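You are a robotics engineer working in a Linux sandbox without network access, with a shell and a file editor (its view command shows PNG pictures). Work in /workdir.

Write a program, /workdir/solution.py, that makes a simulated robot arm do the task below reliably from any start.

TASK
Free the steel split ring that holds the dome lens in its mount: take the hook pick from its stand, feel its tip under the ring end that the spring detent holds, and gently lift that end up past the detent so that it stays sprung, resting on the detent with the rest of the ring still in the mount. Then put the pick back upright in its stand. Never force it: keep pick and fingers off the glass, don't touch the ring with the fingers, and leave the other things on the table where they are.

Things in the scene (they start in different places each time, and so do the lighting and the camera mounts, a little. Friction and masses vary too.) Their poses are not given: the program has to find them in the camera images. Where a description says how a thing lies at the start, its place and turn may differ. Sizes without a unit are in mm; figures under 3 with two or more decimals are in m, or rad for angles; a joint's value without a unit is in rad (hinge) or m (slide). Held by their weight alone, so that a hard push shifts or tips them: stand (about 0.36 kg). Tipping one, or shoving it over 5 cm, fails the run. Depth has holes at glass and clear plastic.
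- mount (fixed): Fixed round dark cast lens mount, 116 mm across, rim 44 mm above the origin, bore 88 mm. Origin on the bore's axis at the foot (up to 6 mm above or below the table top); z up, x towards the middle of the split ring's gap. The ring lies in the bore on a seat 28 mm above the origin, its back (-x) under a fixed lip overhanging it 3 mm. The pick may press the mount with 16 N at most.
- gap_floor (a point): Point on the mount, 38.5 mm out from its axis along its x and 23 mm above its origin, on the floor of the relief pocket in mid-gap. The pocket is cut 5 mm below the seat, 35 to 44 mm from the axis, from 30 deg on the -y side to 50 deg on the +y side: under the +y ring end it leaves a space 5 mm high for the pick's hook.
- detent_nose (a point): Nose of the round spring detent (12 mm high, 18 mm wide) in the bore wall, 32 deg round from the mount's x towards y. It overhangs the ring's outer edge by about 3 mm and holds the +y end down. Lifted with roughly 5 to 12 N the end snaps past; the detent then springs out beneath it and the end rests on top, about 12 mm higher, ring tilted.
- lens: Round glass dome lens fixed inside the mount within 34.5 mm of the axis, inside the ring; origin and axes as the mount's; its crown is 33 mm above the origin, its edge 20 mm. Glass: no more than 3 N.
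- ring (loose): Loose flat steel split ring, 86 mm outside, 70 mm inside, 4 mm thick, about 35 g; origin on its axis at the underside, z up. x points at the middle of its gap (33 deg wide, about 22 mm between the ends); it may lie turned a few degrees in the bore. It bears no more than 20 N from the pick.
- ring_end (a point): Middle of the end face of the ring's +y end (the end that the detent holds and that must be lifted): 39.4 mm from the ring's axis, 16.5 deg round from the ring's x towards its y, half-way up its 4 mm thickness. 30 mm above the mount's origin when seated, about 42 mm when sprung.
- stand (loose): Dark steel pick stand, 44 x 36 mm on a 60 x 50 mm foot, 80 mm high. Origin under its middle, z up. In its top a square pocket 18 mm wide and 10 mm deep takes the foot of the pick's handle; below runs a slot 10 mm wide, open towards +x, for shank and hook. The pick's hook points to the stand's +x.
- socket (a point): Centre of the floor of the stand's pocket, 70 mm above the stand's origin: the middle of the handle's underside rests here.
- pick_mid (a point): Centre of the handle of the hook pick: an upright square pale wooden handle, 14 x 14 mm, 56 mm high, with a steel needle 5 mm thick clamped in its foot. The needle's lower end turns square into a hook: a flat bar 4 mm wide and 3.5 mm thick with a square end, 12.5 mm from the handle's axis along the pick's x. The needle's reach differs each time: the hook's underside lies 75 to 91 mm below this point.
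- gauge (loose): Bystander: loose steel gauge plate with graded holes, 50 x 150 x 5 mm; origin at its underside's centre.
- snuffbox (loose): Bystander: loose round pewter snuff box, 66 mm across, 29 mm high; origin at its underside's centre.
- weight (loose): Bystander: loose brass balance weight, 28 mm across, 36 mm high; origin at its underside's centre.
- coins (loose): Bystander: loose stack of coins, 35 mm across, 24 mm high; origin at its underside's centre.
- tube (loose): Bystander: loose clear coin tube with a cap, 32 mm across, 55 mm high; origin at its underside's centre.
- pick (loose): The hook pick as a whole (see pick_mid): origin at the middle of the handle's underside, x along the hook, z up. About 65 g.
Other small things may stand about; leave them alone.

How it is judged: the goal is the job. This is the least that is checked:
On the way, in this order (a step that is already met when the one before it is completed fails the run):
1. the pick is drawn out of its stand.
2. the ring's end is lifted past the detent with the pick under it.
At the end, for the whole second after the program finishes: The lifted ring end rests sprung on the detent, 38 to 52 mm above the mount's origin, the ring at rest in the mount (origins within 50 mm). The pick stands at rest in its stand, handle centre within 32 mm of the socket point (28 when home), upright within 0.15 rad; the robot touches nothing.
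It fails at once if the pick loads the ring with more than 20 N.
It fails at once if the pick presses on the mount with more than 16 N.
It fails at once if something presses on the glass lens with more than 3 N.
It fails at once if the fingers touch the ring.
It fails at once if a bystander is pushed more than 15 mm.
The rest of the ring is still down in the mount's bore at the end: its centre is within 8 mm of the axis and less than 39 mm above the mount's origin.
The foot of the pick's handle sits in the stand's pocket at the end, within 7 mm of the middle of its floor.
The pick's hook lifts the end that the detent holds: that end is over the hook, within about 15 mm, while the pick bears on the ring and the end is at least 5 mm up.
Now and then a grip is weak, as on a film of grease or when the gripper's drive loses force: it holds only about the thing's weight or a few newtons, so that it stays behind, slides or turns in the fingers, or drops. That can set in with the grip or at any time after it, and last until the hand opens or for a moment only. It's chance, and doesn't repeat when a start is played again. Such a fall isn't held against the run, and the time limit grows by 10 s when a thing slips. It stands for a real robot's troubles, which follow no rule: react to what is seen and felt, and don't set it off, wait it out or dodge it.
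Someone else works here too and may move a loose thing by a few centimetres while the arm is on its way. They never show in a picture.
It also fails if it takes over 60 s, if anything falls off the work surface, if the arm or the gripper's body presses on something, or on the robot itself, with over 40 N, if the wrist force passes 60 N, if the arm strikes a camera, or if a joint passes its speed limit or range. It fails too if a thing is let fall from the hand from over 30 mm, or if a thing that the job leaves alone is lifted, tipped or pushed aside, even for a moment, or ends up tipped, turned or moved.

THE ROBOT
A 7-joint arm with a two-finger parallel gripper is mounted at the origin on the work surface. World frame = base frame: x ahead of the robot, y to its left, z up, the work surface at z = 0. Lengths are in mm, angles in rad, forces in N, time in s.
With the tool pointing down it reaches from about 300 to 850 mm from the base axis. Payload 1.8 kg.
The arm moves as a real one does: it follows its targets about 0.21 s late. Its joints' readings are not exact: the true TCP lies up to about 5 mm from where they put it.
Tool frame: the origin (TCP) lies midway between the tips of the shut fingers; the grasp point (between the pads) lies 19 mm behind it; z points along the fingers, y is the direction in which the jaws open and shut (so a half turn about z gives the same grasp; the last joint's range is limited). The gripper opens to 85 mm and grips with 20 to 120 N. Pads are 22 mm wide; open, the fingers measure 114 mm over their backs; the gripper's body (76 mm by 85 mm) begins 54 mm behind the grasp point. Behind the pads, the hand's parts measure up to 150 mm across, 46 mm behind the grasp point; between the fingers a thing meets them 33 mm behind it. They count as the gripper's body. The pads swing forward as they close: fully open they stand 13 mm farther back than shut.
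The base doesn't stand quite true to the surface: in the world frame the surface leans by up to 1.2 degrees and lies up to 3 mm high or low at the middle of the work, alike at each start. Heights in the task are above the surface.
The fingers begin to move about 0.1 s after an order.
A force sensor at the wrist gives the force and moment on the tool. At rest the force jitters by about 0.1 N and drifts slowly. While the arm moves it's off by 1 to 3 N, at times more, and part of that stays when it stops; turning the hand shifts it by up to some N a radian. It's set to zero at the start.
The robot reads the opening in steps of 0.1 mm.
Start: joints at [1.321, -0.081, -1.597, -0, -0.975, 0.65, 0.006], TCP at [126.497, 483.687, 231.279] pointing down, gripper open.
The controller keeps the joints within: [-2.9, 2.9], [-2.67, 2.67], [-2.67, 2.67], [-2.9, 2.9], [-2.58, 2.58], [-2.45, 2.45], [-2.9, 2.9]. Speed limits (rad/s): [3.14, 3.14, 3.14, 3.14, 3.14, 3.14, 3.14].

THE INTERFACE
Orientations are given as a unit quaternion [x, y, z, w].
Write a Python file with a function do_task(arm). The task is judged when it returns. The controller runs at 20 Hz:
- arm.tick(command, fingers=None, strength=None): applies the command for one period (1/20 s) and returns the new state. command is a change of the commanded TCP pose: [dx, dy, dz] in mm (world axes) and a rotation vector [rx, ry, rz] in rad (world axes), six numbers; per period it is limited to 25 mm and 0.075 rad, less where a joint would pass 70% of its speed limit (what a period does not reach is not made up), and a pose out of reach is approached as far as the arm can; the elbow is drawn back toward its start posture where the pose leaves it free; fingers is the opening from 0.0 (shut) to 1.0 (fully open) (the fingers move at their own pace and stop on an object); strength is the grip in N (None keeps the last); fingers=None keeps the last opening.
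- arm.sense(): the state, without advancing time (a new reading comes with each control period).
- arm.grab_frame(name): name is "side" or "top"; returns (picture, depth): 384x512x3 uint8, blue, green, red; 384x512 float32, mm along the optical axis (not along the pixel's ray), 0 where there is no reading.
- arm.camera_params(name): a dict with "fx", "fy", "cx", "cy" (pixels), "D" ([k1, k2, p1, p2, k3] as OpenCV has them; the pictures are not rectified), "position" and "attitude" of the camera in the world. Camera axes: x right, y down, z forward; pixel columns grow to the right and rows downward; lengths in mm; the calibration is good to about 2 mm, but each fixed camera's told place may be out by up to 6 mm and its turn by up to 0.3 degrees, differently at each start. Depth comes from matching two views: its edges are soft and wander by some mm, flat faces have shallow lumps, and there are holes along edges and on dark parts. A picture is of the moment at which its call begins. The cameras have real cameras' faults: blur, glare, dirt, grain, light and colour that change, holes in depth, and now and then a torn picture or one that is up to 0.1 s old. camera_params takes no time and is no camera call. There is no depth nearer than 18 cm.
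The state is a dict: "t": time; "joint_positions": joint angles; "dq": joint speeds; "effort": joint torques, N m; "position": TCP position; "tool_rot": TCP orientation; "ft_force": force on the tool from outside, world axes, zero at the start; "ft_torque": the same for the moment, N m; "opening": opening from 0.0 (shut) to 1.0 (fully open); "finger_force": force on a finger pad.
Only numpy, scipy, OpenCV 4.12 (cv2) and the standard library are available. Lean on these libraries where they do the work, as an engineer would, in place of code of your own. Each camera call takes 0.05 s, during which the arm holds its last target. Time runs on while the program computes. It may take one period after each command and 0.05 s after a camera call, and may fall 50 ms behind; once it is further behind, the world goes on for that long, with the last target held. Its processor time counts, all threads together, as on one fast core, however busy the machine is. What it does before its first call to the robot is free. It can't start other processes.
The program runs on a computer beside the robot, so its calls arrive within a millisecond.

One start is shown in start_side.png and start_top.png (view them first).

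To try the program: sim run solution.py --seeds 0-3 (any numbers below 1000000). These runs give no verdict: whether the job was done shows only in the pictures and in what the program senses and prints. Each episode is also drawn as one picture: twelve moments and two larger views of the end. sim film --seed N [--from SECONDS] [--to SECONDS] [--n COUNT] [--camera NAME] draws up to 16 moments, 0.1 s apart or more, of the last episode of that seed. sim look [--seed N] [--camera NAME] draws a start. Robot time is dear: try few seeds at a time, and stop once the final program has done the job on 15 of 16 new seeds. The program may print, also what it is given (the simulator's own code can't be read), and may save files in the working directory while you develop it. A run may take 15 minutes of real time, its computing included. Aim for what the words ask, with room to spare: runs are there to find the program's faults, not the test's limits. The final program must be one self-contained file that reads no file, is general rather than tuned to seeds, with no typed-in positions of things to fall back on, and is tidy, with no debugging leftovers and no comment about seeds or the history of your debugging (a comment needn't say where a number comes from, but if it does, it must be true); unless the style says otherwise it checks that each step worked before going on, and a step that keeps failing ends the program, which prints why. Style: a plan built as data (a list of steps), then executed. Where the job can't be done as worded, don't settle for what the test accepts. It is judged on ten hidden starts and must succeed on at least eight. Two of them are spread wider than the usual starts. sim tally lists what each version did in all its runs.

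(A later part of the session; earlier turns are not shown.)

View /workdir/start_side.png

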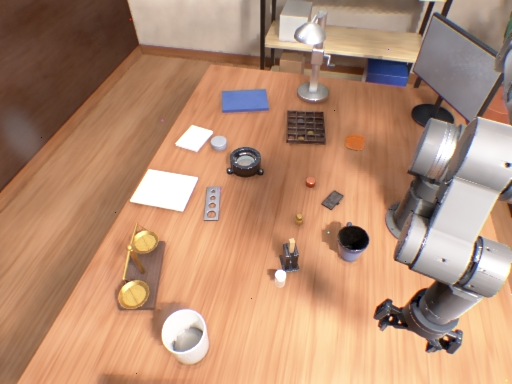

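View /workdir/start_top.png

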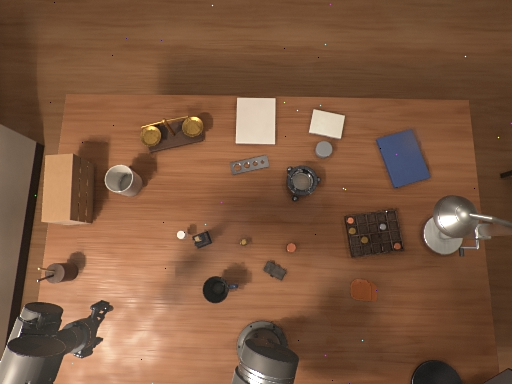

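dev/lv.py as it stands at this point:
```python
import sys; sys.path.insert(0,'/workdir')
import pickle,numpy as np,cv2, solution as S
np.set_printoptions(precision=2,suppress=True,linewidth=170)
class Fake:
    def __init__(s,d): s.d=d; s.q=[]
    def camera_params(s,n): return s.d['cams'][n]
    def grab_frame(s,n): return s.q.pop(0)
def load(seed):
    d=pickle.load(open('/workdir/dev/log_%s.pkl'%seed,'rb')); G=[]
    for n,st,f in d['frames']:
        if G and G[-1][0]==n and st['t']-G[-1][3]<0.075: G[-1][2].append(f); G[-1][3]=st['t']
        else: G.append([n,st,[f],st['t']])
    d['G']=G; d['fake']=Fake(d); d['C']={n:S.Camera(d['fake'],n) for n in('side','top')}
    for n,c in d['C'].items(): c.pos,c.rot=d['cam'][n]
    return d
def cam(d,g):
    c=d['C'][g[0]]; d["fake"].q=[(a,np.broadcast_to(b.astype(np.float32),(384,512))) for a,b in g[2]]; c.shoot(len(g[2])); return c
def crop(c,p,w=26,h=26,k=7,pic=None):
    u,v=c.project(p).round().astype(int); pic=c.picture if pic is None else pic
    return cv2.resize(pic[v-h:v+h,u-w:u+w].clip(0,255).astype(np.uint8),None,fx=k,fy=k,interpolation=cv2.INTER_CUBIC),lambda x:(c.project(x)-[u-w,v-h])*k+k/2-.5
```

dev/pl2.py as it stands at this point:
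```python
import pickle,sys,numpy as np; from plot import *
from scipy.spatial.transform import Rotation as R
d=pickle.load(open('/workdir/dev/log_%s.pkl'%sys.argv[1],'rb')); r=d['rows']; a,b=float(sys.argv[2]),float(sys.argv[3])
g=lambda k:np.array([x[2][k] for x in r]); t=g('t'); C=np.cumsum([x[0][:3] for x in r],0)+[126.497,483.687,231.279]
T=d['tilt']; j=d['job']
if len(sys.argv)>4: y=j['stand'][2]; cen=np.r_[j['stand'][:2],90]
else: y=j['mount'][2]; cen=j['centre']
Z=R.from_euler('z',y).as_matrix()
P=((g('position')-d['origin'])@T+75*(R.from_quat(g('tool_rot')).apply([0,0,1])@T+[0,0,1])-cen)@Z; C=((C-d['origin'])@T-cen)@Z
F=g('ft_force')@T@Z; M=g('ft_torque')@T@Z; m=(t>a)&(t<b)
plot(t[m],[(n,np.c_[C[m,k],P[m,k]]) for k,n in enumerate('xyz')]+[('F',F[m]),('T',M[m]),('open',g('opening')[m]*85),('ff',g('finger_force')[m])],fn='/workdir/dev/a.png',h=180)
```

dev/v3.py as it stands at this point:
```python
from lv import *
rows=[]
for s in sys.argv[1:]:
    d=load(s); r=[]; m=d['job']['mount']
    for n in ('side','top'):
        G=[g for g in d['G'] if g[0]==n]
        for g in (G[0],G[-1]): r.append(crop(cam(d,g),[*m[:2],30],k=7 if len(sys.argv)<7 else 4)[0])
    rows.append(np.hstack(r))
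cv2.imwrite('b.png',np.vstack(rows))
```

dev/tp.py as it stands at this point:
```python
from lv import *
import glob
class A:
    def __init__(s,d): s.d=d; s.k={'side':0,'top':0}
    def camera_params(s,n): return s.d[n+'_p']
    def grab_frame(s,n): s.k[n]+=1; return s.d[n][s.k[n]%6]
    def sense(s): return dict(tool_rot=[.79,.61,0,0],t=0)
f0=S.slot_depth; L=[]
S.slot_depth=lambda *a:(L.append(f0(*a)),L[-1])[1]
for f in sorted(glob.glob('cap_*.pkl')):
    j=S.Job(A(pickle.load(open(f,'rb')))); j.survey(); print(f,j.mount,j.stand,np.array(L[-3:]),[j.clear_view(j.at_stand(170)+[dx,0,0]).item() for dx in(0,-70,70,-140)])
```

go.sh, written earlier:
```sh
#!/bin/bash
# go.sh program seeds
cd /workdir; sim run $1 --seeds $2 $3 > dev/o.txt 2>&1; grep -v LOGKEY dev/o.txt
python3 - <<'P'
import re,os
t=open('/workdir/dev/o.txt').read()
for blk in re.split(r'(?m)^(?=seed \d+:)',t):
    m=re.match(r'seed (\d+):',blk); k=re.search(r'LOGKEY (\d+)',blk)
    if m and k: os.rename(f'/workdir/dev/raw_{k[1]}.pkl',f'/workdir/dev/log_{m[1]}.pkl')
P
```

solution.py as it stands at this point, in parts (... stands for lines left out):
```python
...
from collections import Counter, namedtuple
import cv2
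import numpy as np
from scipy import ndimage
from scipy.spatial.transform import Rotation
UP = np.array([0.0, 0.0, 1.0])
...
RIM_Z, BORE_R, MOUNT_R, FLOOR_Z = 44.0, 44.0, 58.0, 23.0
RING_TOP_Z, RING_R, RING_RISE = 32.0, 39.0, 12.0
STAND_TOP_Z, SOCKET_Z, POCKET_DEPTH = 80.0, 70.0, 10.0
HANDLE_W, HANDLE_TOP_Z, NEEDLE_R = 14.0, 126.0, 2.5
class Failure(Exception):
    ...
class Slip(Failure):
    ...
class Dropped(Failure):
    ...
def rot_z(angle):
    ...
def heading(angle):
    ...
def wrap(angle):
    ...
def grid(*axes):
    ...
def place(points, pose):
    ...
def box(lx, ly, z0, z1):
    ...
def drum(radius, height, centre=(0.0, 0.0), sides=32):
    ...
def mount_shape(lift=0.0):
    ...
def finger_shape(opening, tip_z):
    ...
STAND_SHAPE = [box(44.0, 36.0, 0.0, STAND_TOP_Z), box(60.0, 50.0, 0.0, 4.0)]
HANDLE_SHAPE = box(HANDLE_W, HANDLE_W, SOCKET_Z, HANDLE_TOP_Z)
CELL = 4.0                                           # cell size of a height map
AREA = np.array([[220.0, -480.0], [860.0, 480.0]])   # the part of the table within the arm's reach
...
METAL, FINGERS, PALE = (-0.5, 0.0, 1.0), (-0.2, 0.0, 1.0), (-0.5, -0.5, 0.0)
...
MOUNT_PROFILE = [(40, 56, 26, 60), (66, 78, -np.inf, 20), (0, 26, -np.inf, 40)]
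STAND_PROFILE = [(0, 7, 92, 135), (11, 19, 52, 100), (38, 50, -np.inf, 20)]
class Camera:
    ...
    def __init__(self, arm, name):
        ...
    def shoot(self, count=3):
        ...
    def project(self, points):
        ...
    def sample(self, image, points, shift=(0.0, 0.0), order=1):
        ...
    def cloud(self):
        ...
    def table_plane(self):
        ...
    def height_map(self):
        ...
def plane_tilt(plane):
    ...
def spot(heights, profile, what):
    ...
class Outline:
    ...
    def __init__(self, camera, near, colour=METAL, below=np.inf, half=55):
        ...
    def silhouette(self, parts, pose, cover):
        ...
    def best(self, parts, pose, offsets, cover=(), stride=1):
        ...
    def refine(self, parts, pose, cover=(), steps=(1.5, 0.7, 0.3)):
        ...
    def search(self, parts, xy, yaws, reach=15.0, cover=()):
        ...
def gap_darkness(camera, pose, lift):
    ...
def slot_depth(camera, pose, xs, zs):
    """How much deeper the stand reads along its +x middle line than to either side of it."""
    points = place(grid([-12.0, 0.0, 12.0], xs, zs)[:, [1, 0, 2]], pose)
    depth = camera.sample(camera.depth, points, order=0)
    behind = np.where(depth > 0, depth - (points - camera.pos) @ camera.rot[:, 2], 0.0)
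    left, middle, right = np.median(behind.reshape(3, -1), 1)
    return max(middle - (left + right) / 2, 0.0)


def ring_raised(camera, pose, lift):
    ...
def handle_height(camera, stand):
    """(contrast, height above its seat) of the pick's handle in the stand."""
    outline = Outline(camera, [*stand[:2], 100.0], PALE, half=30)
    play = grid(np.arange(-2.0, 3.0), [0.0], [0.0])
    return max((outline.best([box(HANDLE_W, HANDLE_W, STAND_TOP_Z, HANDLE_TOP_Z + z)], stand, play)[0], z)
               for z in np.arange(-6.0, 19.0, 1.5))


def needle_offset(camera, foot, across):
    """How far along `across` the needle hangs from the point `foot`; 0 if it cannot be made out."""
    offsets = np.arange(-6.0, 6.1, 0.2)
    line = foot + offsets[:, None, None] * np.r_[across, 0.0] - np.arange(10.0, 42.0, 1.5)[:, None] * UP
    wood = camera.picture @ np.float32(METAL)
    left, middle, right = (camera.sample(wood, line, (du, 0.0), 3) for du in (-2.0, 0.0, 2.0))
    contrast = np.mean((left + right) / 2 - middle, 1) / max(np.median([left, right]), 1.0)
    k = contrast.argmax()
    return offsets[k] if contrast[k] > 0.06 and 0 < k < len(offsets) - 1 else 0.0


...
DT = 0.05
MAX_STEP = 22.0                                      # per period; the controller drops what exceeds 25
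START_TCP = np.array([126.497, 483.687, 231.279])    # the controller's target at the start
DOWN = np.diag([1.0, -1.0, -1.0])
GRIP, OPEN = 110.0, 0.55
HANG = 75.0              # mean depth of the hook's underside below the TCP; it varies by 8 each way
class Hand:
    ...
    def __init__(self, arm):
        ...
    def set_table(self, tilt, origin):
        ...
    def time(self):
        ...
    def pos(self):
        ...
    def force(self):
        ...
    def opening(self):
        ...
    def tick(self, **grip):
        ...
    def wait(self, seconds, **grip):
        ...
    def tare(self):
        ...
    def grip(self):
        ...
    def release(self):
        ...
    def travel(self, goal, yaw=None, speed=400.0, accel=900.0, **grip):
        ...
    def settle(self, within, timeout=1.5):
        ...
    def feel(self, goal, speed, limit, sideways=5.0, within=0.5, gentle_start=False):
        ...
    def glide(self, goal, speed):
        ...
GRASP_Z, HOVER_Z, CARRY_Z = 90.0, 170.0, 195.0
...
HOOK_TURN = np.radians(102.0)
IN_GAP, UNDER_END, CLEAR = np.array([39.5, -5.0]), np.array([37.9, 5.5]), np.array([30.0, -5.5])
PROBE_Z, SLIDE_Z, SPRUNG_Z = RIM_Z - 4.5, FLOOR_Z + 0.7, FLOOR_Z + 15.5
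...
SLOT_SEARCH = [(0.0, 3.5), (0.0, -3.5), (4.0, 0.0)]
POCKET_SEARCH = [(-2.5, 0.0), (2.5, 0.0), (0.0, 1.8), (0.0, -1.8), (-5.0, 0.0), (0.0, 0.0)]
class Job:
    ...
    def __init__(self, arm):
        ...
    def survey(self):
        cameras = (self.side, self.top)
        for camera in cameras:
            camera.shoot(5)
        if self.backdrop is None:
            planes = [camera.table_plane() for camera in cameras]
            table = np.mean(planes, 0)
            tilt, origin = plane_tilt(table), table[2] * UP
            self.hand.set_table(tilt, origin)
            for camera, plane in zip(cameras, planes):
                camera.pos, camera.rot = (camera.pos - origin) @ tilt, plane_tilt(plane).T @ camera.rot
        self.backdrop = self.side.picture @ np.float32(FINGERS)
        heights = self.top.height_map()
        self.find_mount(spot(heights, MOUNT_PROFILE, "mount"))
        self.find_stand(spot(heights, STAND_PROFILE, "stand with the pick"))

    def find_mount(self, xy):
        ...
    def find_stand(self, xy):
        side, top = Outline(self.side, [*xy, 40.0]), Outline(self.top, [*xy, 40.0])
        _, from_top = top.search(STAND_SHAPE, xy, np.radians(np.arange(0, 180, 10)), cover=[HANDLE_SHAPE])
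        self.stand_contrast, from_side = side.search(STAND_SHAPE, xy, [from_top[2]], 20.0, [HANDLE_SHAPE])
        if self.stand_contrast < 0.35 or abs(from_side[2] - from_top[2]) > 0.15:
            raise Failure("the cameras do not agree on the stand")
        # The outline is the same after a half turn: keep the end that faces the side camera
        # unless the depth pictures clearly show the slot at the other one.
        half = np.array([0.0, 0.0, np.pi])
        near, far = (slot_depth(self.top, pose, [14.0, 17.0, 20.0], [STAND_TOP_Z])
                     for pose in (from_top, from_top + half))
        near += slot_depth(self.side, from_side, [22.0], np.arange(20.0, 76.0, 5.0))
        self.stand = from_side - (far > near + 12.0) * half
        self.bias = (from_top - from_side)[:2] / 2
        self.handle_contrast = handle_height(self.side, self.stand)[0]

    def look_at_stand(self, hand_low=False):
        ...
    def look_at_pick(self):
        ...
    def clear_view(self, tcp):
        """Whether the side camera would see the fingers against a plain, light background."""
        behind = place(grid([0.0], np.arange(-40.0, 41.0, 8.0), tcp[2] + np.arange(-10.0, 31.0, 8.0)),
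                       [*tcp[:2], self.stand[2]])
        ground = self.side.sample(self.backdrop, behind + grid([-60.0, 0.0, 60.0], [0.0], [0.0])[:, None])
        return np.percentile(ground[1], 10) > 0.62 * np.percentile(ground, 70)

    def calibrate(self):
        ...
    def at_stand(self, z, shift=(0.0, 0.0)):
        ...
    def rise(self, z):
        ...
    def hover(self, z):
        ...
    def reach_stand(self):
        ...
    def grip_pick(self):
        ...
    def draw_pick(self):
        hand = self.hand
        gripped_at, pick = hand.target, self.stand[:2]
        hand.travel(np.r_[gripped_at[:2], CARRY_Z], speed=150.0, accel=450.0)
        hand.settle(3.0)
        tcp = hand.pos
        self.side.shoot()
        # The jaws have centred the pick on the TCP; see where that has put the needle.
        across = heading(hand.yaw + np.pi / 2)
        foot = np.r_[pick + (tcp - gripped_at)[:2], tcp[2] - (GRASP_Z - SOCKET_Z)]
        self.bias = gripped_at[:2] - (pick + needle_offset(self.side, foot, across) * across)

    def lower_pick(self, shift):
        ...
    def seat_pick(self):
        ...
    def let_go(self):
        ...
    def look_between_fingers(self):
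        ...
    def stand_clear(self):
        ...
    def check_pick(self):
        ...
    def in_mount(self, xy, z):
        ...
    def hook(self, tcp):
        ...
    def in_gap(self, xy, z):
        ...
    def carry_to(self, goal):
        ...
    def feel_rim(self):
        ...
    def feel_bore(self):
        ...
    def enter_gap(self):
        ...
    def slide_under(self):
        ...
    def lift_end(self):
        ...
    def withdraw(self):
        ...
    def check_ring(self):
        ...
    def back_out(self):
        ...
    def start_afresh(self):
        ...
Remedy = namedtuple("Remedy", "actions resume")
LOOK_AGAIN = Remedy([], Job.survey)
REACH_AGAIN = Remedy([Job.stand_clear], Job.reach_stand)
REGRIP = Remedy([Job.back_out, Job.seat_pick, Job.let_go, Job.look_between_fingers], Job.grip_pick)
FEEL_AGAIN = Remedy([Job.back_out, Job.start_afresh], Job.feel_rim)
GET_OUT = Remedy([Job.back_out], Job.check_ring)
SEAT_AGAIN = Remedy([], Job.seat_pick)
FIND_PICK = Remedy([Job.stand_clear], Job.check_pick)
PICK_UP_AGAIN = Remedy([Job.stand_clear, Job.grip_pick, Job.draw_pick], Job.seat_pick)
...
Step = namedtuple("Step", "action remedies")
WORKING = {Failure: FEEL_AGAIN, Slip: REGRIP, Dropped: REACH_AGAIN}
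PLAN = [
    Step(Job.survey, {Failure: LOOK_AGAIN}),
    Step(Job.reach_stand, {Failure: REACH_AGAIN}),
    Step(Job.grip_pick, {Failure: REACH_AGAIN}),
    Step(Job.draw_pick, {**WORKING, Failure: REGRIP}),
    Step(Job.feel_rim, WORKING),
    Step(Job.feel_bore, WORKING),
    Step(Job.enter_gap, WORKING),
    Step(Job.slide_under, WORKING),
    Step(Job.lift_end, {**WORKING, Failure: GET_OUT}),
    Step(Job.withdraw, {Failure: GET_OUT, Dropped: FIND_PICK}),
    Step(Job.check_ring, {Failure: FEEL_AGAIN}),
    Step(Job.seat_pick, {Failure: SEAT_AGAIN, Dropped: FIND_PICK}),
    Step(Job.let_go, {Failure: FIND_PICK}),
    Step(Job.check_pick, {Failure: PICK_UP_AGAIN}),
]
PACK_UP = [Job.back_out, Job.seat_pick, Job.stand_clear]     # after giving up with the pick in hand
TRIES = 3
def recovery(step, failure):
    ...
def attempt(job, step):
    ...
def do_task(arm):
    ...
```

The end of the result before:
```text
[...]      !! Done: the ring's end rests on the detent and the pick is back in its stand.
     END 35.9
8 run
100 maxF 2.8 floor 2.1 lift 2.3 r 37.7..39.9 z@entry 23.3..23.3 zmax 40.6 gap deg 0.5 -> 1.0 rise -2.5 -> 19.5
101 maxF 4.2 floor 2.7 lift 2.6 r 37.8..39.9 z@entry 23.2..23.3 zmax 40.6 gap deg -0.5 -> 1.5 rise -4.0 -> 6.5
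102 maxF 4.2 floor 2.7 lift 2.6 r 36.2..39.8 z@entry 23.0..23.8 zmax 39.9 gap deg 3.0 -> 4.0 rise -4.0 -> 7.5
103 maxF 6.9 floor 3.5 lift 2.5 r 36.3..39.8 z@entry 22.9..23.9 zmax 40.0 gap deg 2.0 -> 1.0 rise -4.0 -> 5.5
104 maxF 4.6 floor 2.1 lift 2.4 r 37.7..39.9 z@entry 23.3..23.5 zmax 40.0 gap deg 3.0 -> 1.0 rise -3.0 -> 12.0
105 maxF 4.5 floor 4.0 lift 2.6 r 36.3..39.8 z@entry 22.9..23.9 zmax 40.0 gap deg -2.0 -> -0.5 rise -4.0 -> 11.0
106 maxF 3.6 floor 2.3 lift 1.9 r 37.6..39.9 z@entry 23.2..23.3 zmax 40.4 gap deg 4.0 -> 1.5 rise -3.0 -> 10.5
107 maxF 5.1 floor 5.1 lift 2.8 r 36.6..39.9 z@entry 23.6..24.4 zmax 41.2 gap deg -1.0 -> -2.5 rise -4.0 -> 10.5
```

```bash
cd /workdir/dev; cat > v10.py <<'E'
from lv import *
rows=[]
for s in range(100,108):
    d=load(s); j=d['job']; m=j['mount']; G=[g for g in d['G'] if g[0]=='side']; r=[]
    for g in (G[0],G[-1]):
        c=cam(d,g); q,f=crop(c,[*m[:2],30],24,20,6); q=(255*(q/q.max())**.7).astype(np.uint8)
        a=np.radians(np.arange(-90,-16,12)); rise=0 if g is G[0] else 12
        for u in f(S.place(np.c_[39*np.cos(a),39*np.sin(a),32+j['lift']+rise*(1+np.cos(a))/1.96],m)): cv2.circle(q,tuple(u.round().astype(int).tolist()),1,(0,255,0),-1)
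        r.append(q)
    r.append(crop(c,[*j['stand'][:2],65],16,24,5)[0]); rows.append(np.hstack(r))
cv2.imwrite('b.png',np.hstack([np.vstack(rows[:4]),np.vstack(rows[4:])]))
E
python3 v10.py
```

View /workdir/dev/b.png

```bash
cd /workdir; sim run solution.py --seeds 108-115 > dev/o2.txt; grep -E "^seed|peaks|fail|Giv|Done|Error" dev/o2.txt
```

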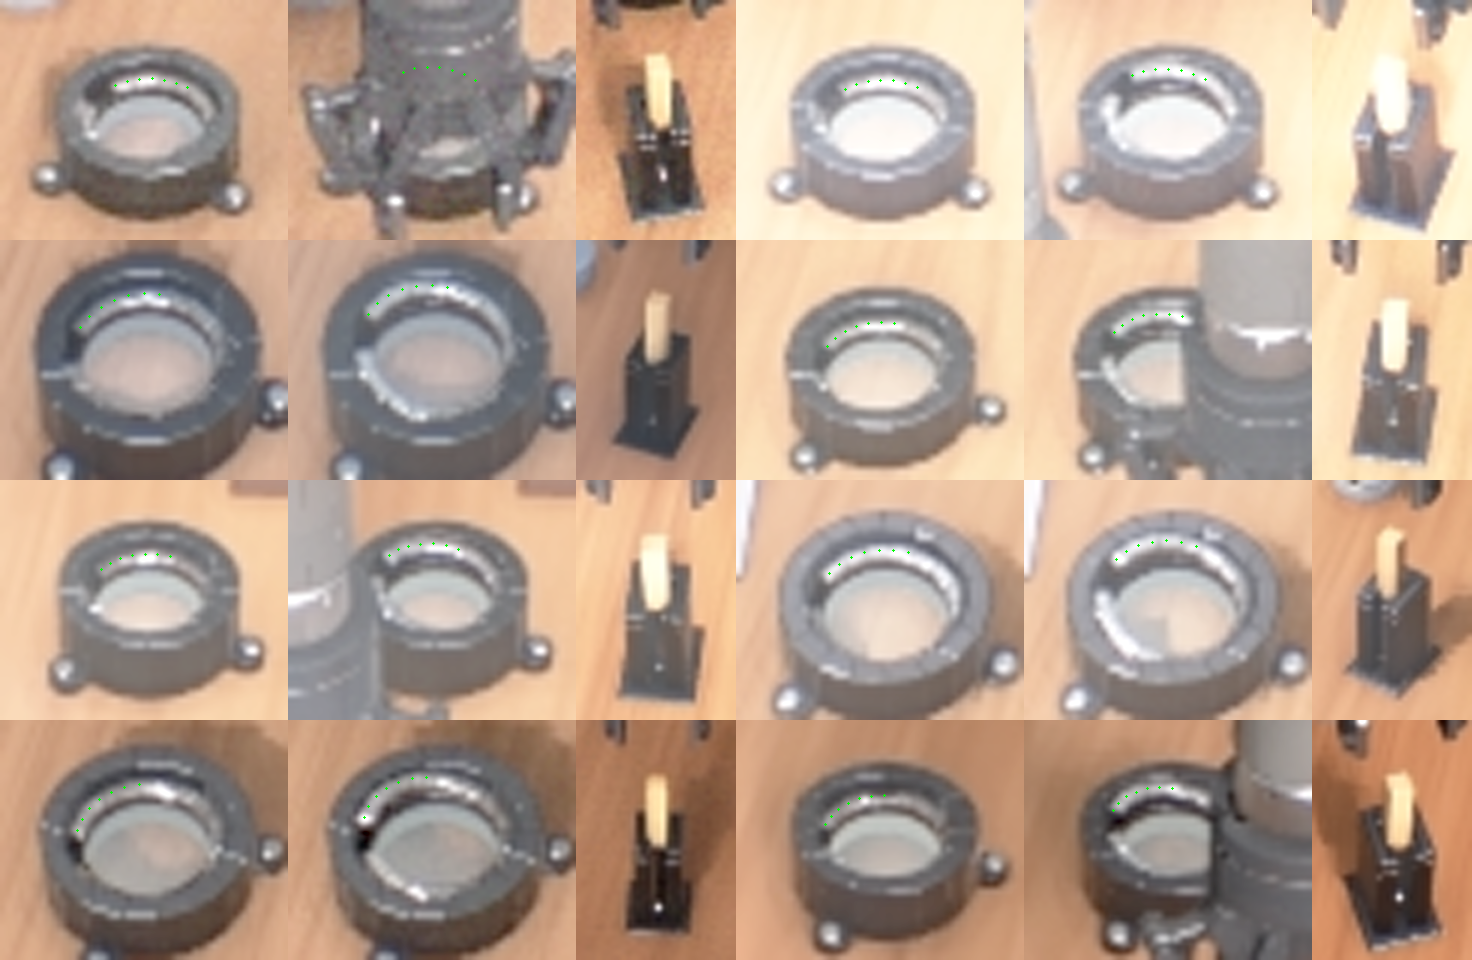

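```text
seed 108: ran (37.22 s, 0.22 s of it while the program computed)
  peaks (forces smoothed over 0.04 s; joint_speed as a share of its limit): {'wrist_N': 8.01, 'joint_speed': 0.45}
    Done: the ring's end rests on the detent and the pick is back in its stand.
seed 109: ran (35.93 s, 0.23 s of it while the program computed)
  peaks (forces smoothed over 0.04 s; joint_speed as a share of its limit): {'wrist_N': 5.96, 'joint_speed': 0.34}
    Done: the ring's end rests on the detent and the pick is back in its stand.
seed 110: stopped at 60.00 s: out of time (60.0 s, 0.23 s of it while the program computed)
  peaks (forces smoothed over 0.04 s; joint_speed as a share of its limit): {'wrist_N': 3.45, 'joint_speed': 0.28}
     30.1 s  lift_end failed: the hook did not catch the ring's end
     33.7 s  check_ring failed: the ring's end has not stayed up
     54.2 s  lift_end failed: the hook did not catch the ring's end
     57.8 s  check_ring failed: the ring's end has not stayed up
seed 111: ran (37.16 s, 0.26 s of it while the program computed)
  peaks (forces smoothed over 0.04 s; joint_speed as a share of its limit): {'wrist_N': 8.8, 'joint_speed': 0.5}
    Done: the ring's end rests on the detent and the pick is back in its stand.
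seed 112: ran (36.55 s, 0.2 s of it while the program computed)
  peaks (forces smoothed over 0.04 s; joint_speed as a share of its limit): {'wrist_N': 8.11, 'joint_speed': 0.27}
    Done: the ring's end rests on the detent and the pick is back in its stand.
seed 113: ran (36.68 s, 0.18 s of it while the program computed)
  peaks (forces smoothed over 0.04 s; joint_speed as a share of its limit): {'wrist_N': 8.11, 'joint_speed': 0.36}
    Done: the ring's end rests on the detent and the pick is back in its stand.
seed 114: ran (58.45 s, 0.25 s of it while the program computed)
  peaks (forces smoothed over 0.04 s; joint_speed as a share of its limit): {'wrist_N': 10.94, 'joint_speed': 0.46}
     10.0 s  draw_pick failed: the grip has gone weak
     21.6 s  draw_pick failed: the grip has gone weak
    Done: the ring's end rests on the detent and the pick is back in its stand.
seed 115: ran (45.78 s, 0.23 s of it while the program computed)
  peaks (forces smoothed over 0.04 s; joint_speed as a share of its limit): {'wrist_N': 9.05, 'joint_speed': 0.34}
      7.7 s  draw_pick failed: the grip has gone weak
     12.2 s  draw_pick failed: the grip has gone weak
    Done: the ring's end rests on the detent and the pick is back in its stand.
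seed 108 drawn, picture: /workdir/pics/film_77_108.png
seed 109 drawn, picture: /workdir/pics/film_77_109.png
seed 110 drawn, picture: /workdir/pics/film_77_110.png
seed 111 drawn, picture: /workdir/pics/film_77_111.png
seed 112 drawn, picture: /workdir/pics/film_77_112.png
seed 113 drawn, picture: /workdir/pics/film_77_113.png
seed 114 drawn, picture: /workdir/pics/film_77_114.png
seed 115 drawn, picture: /workdir/pics/film_77_115.png
```

```bash
cd /workdir; awk '/^seed 110:/,/^seed 111:/' dev/o2.txt | tr -s ' \n' ' '; echo; awk '/^seed 114:/,/^seed 115:/' dev/o2.txt | tr -s ' \n' ' '; echo; sim film --seed 114 --from 3 --to 24 --n 16; dev/go.sh dev/run.py 110; cd dev; python3 pl2.py 110 17 34; python3 v3.py 110
```

View /workdir/dev/a.png

View /workdir/dev/b.png

```text
seed 110: stopped at 60.00 s: out of time (60.0 s, 0.23 s of it while the program computed) peaks (forces smoothed over 0.04 s; joint_speed as a share of its limit): {'wrist_N': 3.45, 'joint_speed': 0.28} printed: 0.0 s survey 0.7 s reach_stand 5.2 s grip_pick 8.3 s draw_pick 9.8 s feel_rim 18.4 s feel_bore 23.2 s enter_gap 25.9 s slide_under 27.5 s lift_end 30.1 s lift_end failed: the hook did not catch the ring's end 30.1 s back_out 33.6 s check_ring 33.7 s check_ring failed: the ring's end has not stayed up 33.7 s back_out 33.7 s start_afresh 33.7 s feel_rim 38.3 s feel_bore 43.0 s enter_gap 49.9 s slide_under 51.6 s lift_end 54.2 s lift_end failed: the hook did not catch the ring's end 54.2 s back_out 57.7 s check_ring 57.8 s check_ring failed: the ring's end has not stayed up 57.8 s back_out 57.8 s start_afresh 57.8 s feel_rim seed 111: ran (37.16 s, 0.26 s of it while the program computed) 
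seed 114: ran (58.45 s, 0.25 s of it while the program computed) peaks (forces smoothed over 0.04 s; joint_speed as a share of its limit): {'wrist_N': 10.94, 'joint_speed': 0.46} printed: 0.0 s survey 0.7 s reach_stand 5.8 s grip_pick 8.8 s draw_pick 10.0 s draw_pick failed: the grip has gone weak 10.0 s back_out 10.0 s seat_pick 18.7 s let_go 19.1 s look_between_fingers 19.3 s grip_pick 21.5 s draw_pick 21.6 s draw_pick failed: the grip has gone weak 21.6 s back_out 21.6 s seat_pick 23.1 s let_go 23.5 s look_between_fingers 23.6 s grip_pick 26.0 s draw_pick 27.5 s feel_rim 33.1 s feel_bore 38.6 s enter_gap 41.1 s slide_under 42.7 s lift_end 45.3 s withdraw 48.2 s check_ring 48.4 s seat_pick 55.5 s let_go 55.9 s check_pick Done: the ring's end rests on the detent and the pick is back in its stand. seed 115: ran (45.78 s, 0.23 s of it while the program computed) 
picture: /workdir/pics/part_0_114.png
seed 110: stopped at 60.00 s: out of time (60.0 s, 0.24 s of it while the program computed)
  peaks (forces smoothed over 0.04 s; joint_speed as a share of its limit): {'wrist_N': 3.51, 'joint_speed': 0.28}
  printed:
    0.0:survey <ring -1.85> <handle 0.71 -3> 0.7:reach_stand <bias [-2.4  8.2]> 5.2:grip_pick 8.3:draw_pick <needle -1.2> 9.8:feel_rim <hit [ 11.6 -54.6  36.6]> 18.4:feel_bore <hit [  8.1 -38.5  38.2]> <hit [43.5 -5.9 39.3]> 23.3:enter_gap 25.9:slide_under 27.5:lift_end 
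     !!  30.1 s  lift_end failed: the hook did not catch the ring's end
     30.1:back_out 33.6:check_ring <ring -1.82> 
     !!  33.8 s  check_ring failed: the ring's end has not stayed up
     33.8:back_out 33.8:start_afresh 33.8:feel_rim <hit [ 11.8 -55.2  36.6]> 38.3:feel_bore <hit [  8.  -38.4  38.2]> <hit [43.4 -5.7 39.4]> 43.1:enter_gap <hit [39.8 -4.9 32.1]> <hit [38.8 -8.2 32.1]> 50.0:slide_under 51.7:lift_end 
     !!  54.3 s  lift_end failed: the hook did not catch the ring's end
     54.3:back_out 57.8:check_ring <ring -1.81> 
     !!  58.0 s  check_ring failed: the ring's end has not stayed up
     58.0:back_out 58.0:start_afresh 58.0:feel_rim
seed 110 drawn, picture: /workdir/pics/film_78_110.png
1 run
```

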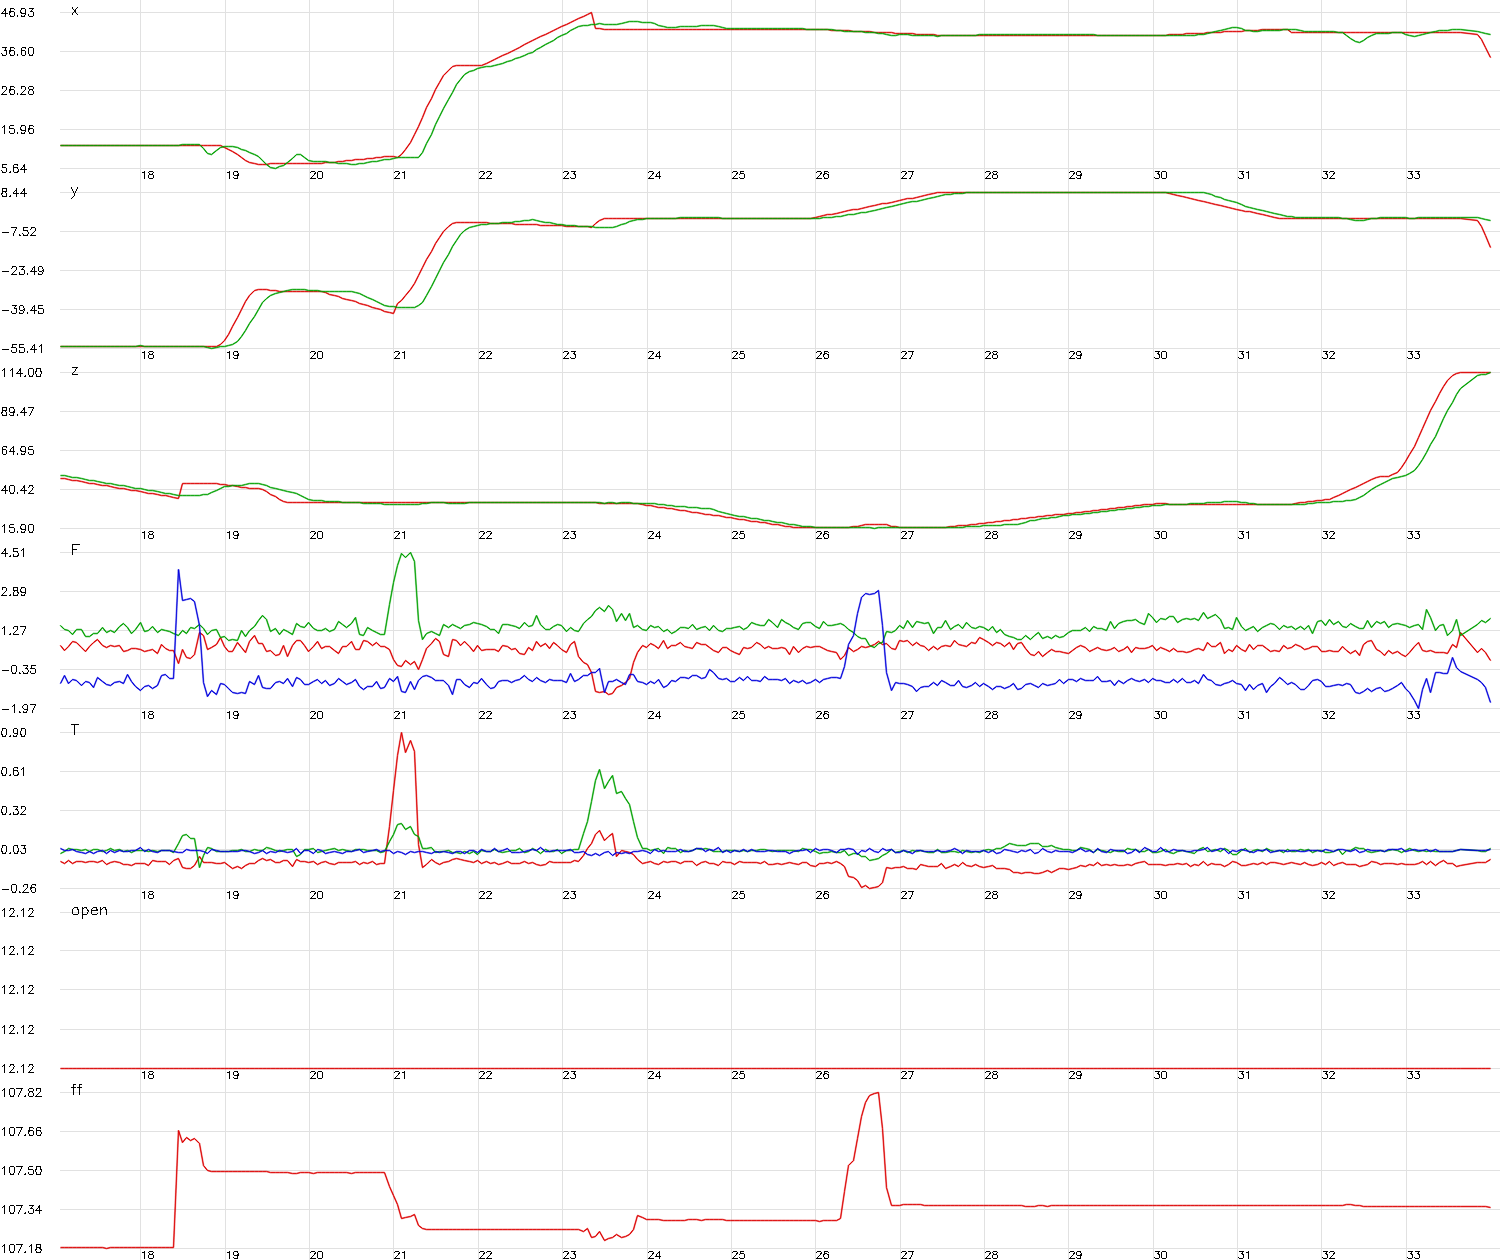

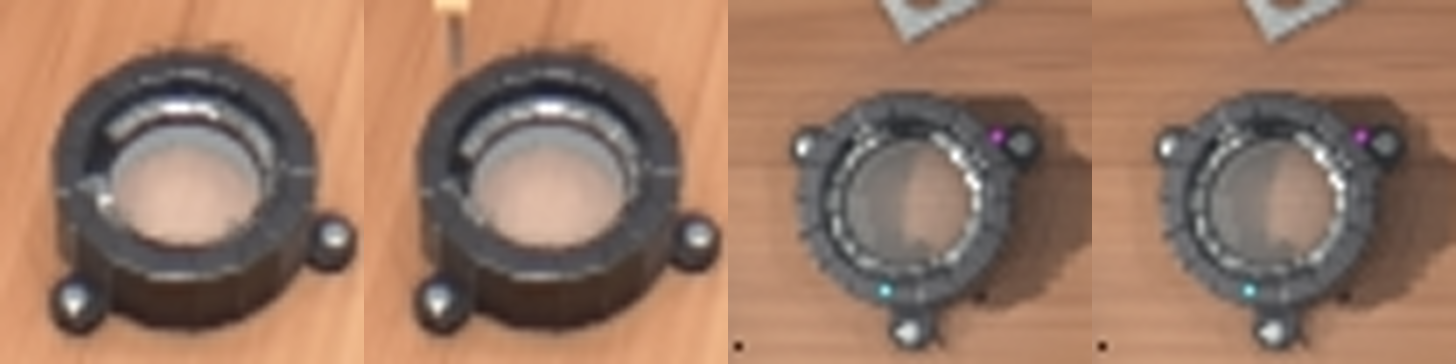

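```bash
cd /workdir/dev; cat > v11.py <<'E'
from lv import *
f0=S.slot_depth; L=[]
S.slot_depth=lambda *a:(L.append(f0(*a)),L[-1])[1]
class A:
    def __init__(s,d): s.d=d; s.q=[f[2] for f in d['frames'][:10]]
    def camera_params(s,n): return s.d['cams'][n]
    def grab_frame(s,n): a,b=s.q.pop(0); return a,b.astype(np.float32)
    def sense(s): return dict(tool_rot=[.79,.61,0,0],t=0)
for s in [*range(100,108),110]:
    d=load(s); j=S.Job(A(d)); j.survey(); print(s,j.stand,np.array(L[-3:]))
r=[]
for c in (j.side,j.top):
    p=[*j.stand[:2],60]; r.append(crop(c,p,22,26,8)[0]); z=((c.rays*c.depth[...,None])@c.rot.T+c.pos)[...,2]; q=cv2.applyColorMap(np.clip(z*1.8+10,0,255).astype(np.uint8),cv2.COLORMAP_TURBO); q[c.depth==0]=0; r.append(crop(c,p,22,26,8,q)[0])
cv2.imwrite('b.png',np.hstack(r))
E
python3 v11.py
```

View /workdir/dev/b.png

View /workdir/pics/part_0_114.png

```text
100 [542.9   97.1    1.95] [ 6.34  0.   15.49]
101 [ 607.   -134.6     1.47] [5.22 0.   3.41]
102 [532.4  172.8    1.66] [12.45  0.   20.9 ]
103 [ 565.8  -193.      1.73] [ 0.    0.44 12.85]
104 [574.2  299.8    1.52] [ 0.    0.   15.77]
105 [465.9  182.8    1.62] [ 5.35  0.   12.53]
106 [602.6  -79.1    1.29] [13.03  0.    1.97]
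107 [466.   144.6    2.03] [14.6   0.   11.45]
110 [667.1  -18.    -1.35] [ 4.45 45.79 10.7 ]
```

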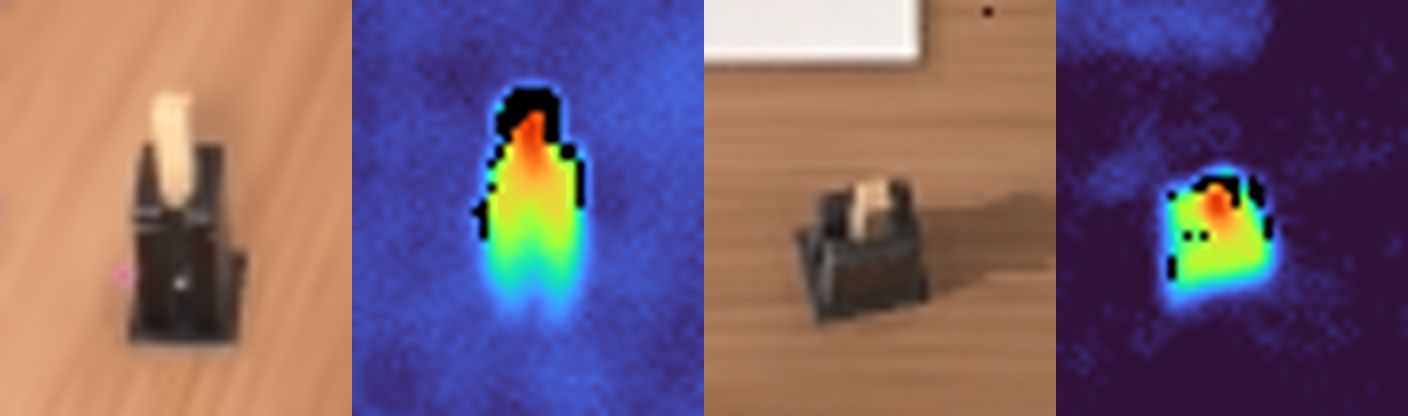

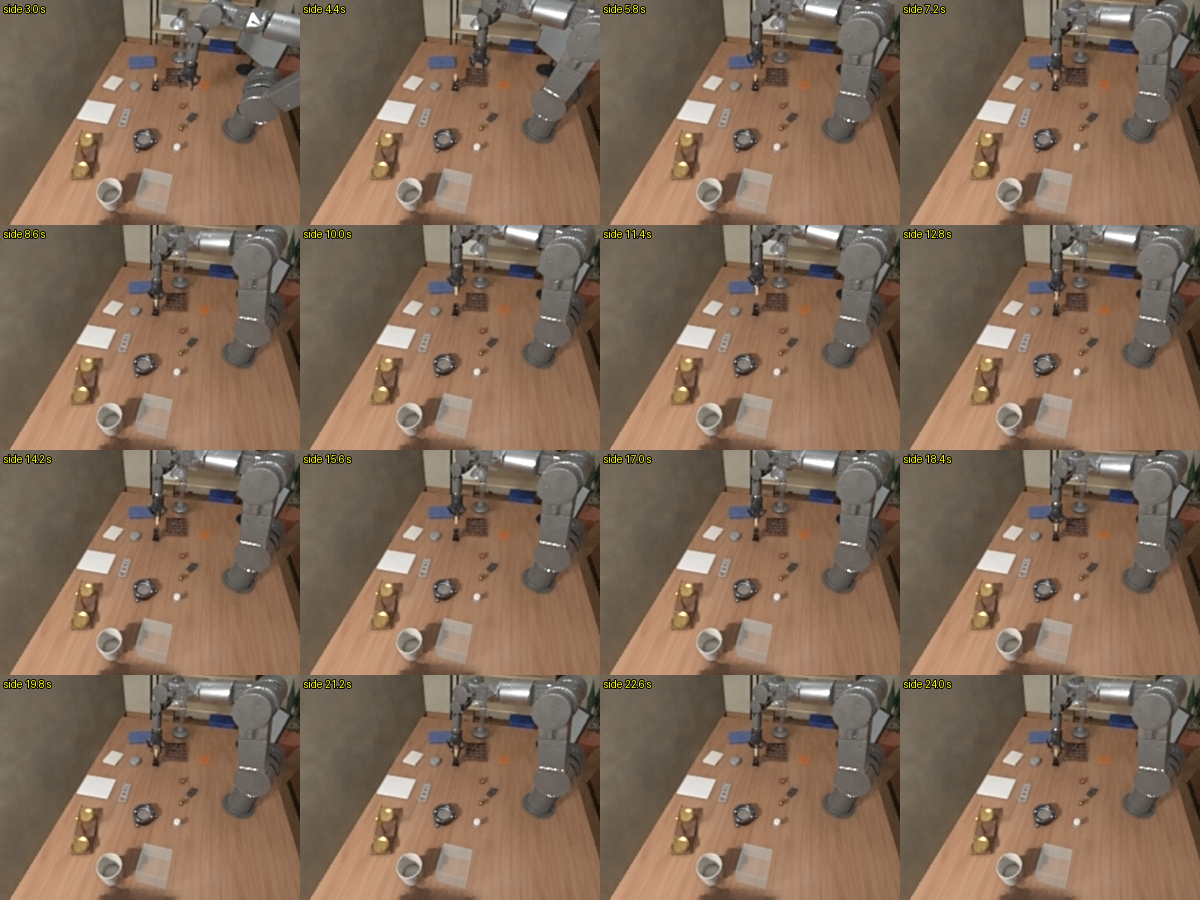

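```bash
cd /workdir; python3 - <<'E'
s=open('solution.py').read()
def rep(a,b):
    global s
    assert s.count(a)==1,(s.count(a),a); s=s.replace(a,b)
rep('''    """How much deeper the stand reads along its +x middle line than to either side of it."""
    points = place(grid([-12.0, 0.0, 12.0], xs, zs)[:, [1, 0, 2]], pose)
    depth = camera.sample(camera.depth, points, order=0)
    behind = np.where(depth > 0, depth - (points - camera.pos) @ camera.rot[:, 2], 0.0)
    left, middle, right = np.median(behind.reshape(3, -1), 1)
    return max(middle - (left + right) / 2, 0.0)
''','''    """How much deeper the stand reads along its +x middle line than to either side; 0 at a hole."""
    points = place(grid([-12.0, 0.0, 12.0], xs, zs)[:, [1, 0, 2]], pose)
    depth = camera.sample(camera.depth, points, order=0)
    if np.mean(depth > 0) < 0.9:
        return 0.0
    left, middle, right = np.median((depth - (points - camera.pos) @ camera.rot[:, 2]).reshape(3, -1), 1)
    return middle - (left + right) / 2
''')
rep('''        # unless the depth pictures clearly show the slot at the other one.
''','''        # unless neither camera finds the slot there and the top one finds it at the other end.
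''')
rep('''        near += slot_depth(self.side, from_side, [22.0], np.arange(20.0, 76.0, 5.0))
        self.stand = from_side - (far > near + 12.0) * half
''','''        front = slot_depth(self.side, from_side, [22.0], np.arange(20.0, 76.0, 5.0))
        self.stand = from_side - (front < 1.5 and near < 4.0 and far > 12.0) * half
''')
rep('''def needle_offset(camera, foot, across):''','''def needle_offset(camera, backdrop, foot, across):''')
rep('''    wood = camera.picture @ np.float32(METAL)
    left, middle, right = (camera.sample(wood, line, (du, 0.0), 3) for du in (-2.0, 0.0, 2.0))
    contrast = np.mean((left + right) / 2 - middle, 1) / max(np.median([left, right]), 1.0)
''','''
    def darkness(picture):
        wood = picture @ np.float32(METAL)
        left, middle, right = (camera.sample(wood, line, (du, 0.0), 3) for du in (-2.0, 0.0, 2.0))
        return np.mean((left + right) / 2 - middle, 1) / max(np.median([left, right]), 1.0)

    contrast = darkness(camera.picture) - darkness(backdrop)
''')
rep("self.backdrop = self.side.picture @ np.float32(FINGERS)","self.backdrop = self.side.picture")
rep('''        ground = self.side.sample(self.backdrop, behind + grid([-60.0, 0.0, 60.0], [0.0], [0.0])[:, None])
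''','''        around = behind + grid([-60.0, 0.0, 60.0], [0.0], [0.0])[:, None]
        ground = self.side.sample(self.backdrop @ np.float32(FINGERS), around)
''')
rep('''        self.bias = gripped_at[:2] - (pick + needle_offset(self.side, foot, across) * across)
''','''        pick = pick + needle_offset(self.side, self.backdrop, foot, across) * across
        self.bias = gripped_at[:2] - pick
''')
rep("TRIES = 3","TRIES = 4")
open('solution.py','w').write(s)
E
cd dev; python3 v11.py; python3 tp.py | cut -c1-100; ./go.sh dev/run.py 110 | grep -v drawn;  ./go.sh dev/run.py 114 | grep -v drawn
```

```text
100 [542.9   97.1    1.95] [ 0.   -7.84 15.49]
101 [ 607.   -134.6     1.47] [5.22 0.   3.41]
102 [532.4  172.8    1.66] [ 0.   -5.28 20.9 ]
103 [ 565.8  -193.      1.73] [-11.5    0.    12.85]
104 [574.2  299.8    1.52] [ 0.    0.   15.77]
105 [465.9  182.8    1.62] [ 0.    0.   12.53]
106 [602.6  -79.1    1.29] [13.03  0.    1.97]
107 [466.   144.6    2.03] [ 14.6  -11.7   11.45]
110 [667.1  -18.     1.79] [ 4.45  0.   10.7 ]
cap_00.pkl [ 574.3  -143.5    -0.49] [592.3  267.8    1.83] [  0.   -15.39  24.24] [True, True, True
cap_01.pkl [492.7  176.     0.44] [478.9   52.3    1.49] [ 7.78 -5.24  6.31] [True, True, True, True
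cap_02.pkl [632.8 -95.6  -0.4] [440.5  117.3    1.14] [ 0.   -2.66  8.94] [True, True, False, False]
cap_03.pkl [399.2  204.4    0.08] [ 411.   -112.2     1.26] [23.29  0.    8.57] [False, False, True,
cap_04.pkl [649.3  -18.6   -0.42] [491.3   93.     1.26] [ 0.   -4.47  3.61] [True, True, False, Fal
cap_05.pkl [465.2  164.1   -0.22] [691.8    4.3    1.14] [ 0.    0.   -0.61] [True, True, True, True
cap_06.pkl [ 564.2  -139.     -0.13] [554.7  217.6    1.42] [  0.   -11.83  12.02] [True, True, Fals
cap_07.pkl [435.4  106.5   -0.28] [611.8  -72.6    1.89] [ 9.38  0.   14.08] [True, True, True, True
cap_08.pkl [537.1  -65.2    0.28] [582.2  151.     1.46] [ 0.   -6.51 11.95] [True, False, True, Tru
cap_09.pkl [541.5  235.4    0.28] [621.8 -38.5   2. ] [10.6   0.    8.97] [True, True, True, True]
cap_10.pkl [553.7  -55.7   -0.35] [475.2  188.3    1.89] [ 0.   -3.25 14.84] [True, True, True, True
cap_11.pkl [ 521.   -126.3    -0.47] [553.4  315.     1.23] [ 0.   -1.85  5.74] [True, True, True, T
cap_12.pkl [502.9  151.8   -0.32] [467.8    5.7    1.21] [0.   0.   2.78] [True, True, True, True]
cap_13.pkl [ 619.4  -176.1     0.47] [442.2   91.3    1.77] [37.05 -4.04 20.52] [True, True, True, F
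cap_14.pkl [531.6  187.8    0.36] [489.1  -32.     1.78] [36.48 -3.28 14.74] [True, True, True, True
cap_15.pkl [578.   -75.8   -0.46] [539.7   81.2    1.42] [ 0.   -0.98  8.37] [False, False, False, T
cap_16.pkl [532.   118.8   -0.15] [551.8  -89.1    1.92] [14.26  8.11 13.46] [True, True, True, True
cap_17.pkl [ 599.6  -157.1    -0.13] [447.6  255.4    1.69] [ 0.   -6.78 20.22] [True, True, True, T
cap_18.pkl [565.7  195.2   -0.42] [573.8  -75.3    1.67] [ 11.33 -25.98  16.34] [True, True, True, T
cap_19.pkl [499.   207.3   -0.44] [ 666.6  -101.7     1.64] [ 7.62  0.   10.01] [True, True, True, T
seed 110: ran (38.21 s, 0.26 s of it while the program computed)
  peaks (forces smoothed over 0.04 s; joint_speed as a share of its limit): {'wrist_N': 5.64, 'joint_speed': 0.35}
  printed:
    0.0:survey <ring -1.85> <handle 0.71 -3> 0.8:reach_stand <bias [-2.1  8.2]> 4.2:grip_pick 7.3:draw_pick <needle 1.0> 8.8:feel_rim <hit [ 11.6 -54.6  36.6]> 14.0:feel_bore <hit [  9.8 -42.8  39.4]> <hit [44.6 -6.2 39.2]> 19.5:enter_gap 21.7:slide_under 23.3:lift_end 25.9:withdraw 28.9:check_ring <ring 0.90> 29.0:seat_pick <hit [ 0.2 -0.2  1.1]> 34.9:let_go 35.3:check_pick <handle 0.71 -4> 
     !! Done: the ring's end rests on the detent and the pick is back in its stand.
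     END 36.6
1 run
seed 114: ran (41.49 s, 0.24 s of it while the program computed)
  peaks (forces smoothed over 0.04 s; joint_speed as a share of its limit): {'wrist_N': 9.31, 'joint_speed': 0.46}
  printed:
    0.0:survey <ring -1.82> <handle 0.85 0> 0.7:reach_stand <bias [-2.9  0.8]> <handle 0.83 -2> 5.8:grip_pick 8.8:draw_pick <needle 3.4> 10.3:feel_rim <hit [ 12.  -54.6  36.9]> 15.9:feel_bore <hit [  9.6 -44.3  39.2]> <hit [45.  -5.9 39.2]> 21.5:enter_gap 24.0:slide_under 25.6:lift_end 28.2:withdraw 31.1:check_ring <ring 0.20> 31.3:seat_pick <hit [ 0.2 -0.6  1. ]> 38.2:let_go 38.6:check_pick <handle 0.83 -6> 
     !! Done: the ring's end rests on the detent and the pick is back in its stand.
     END 39.9
1 run
```

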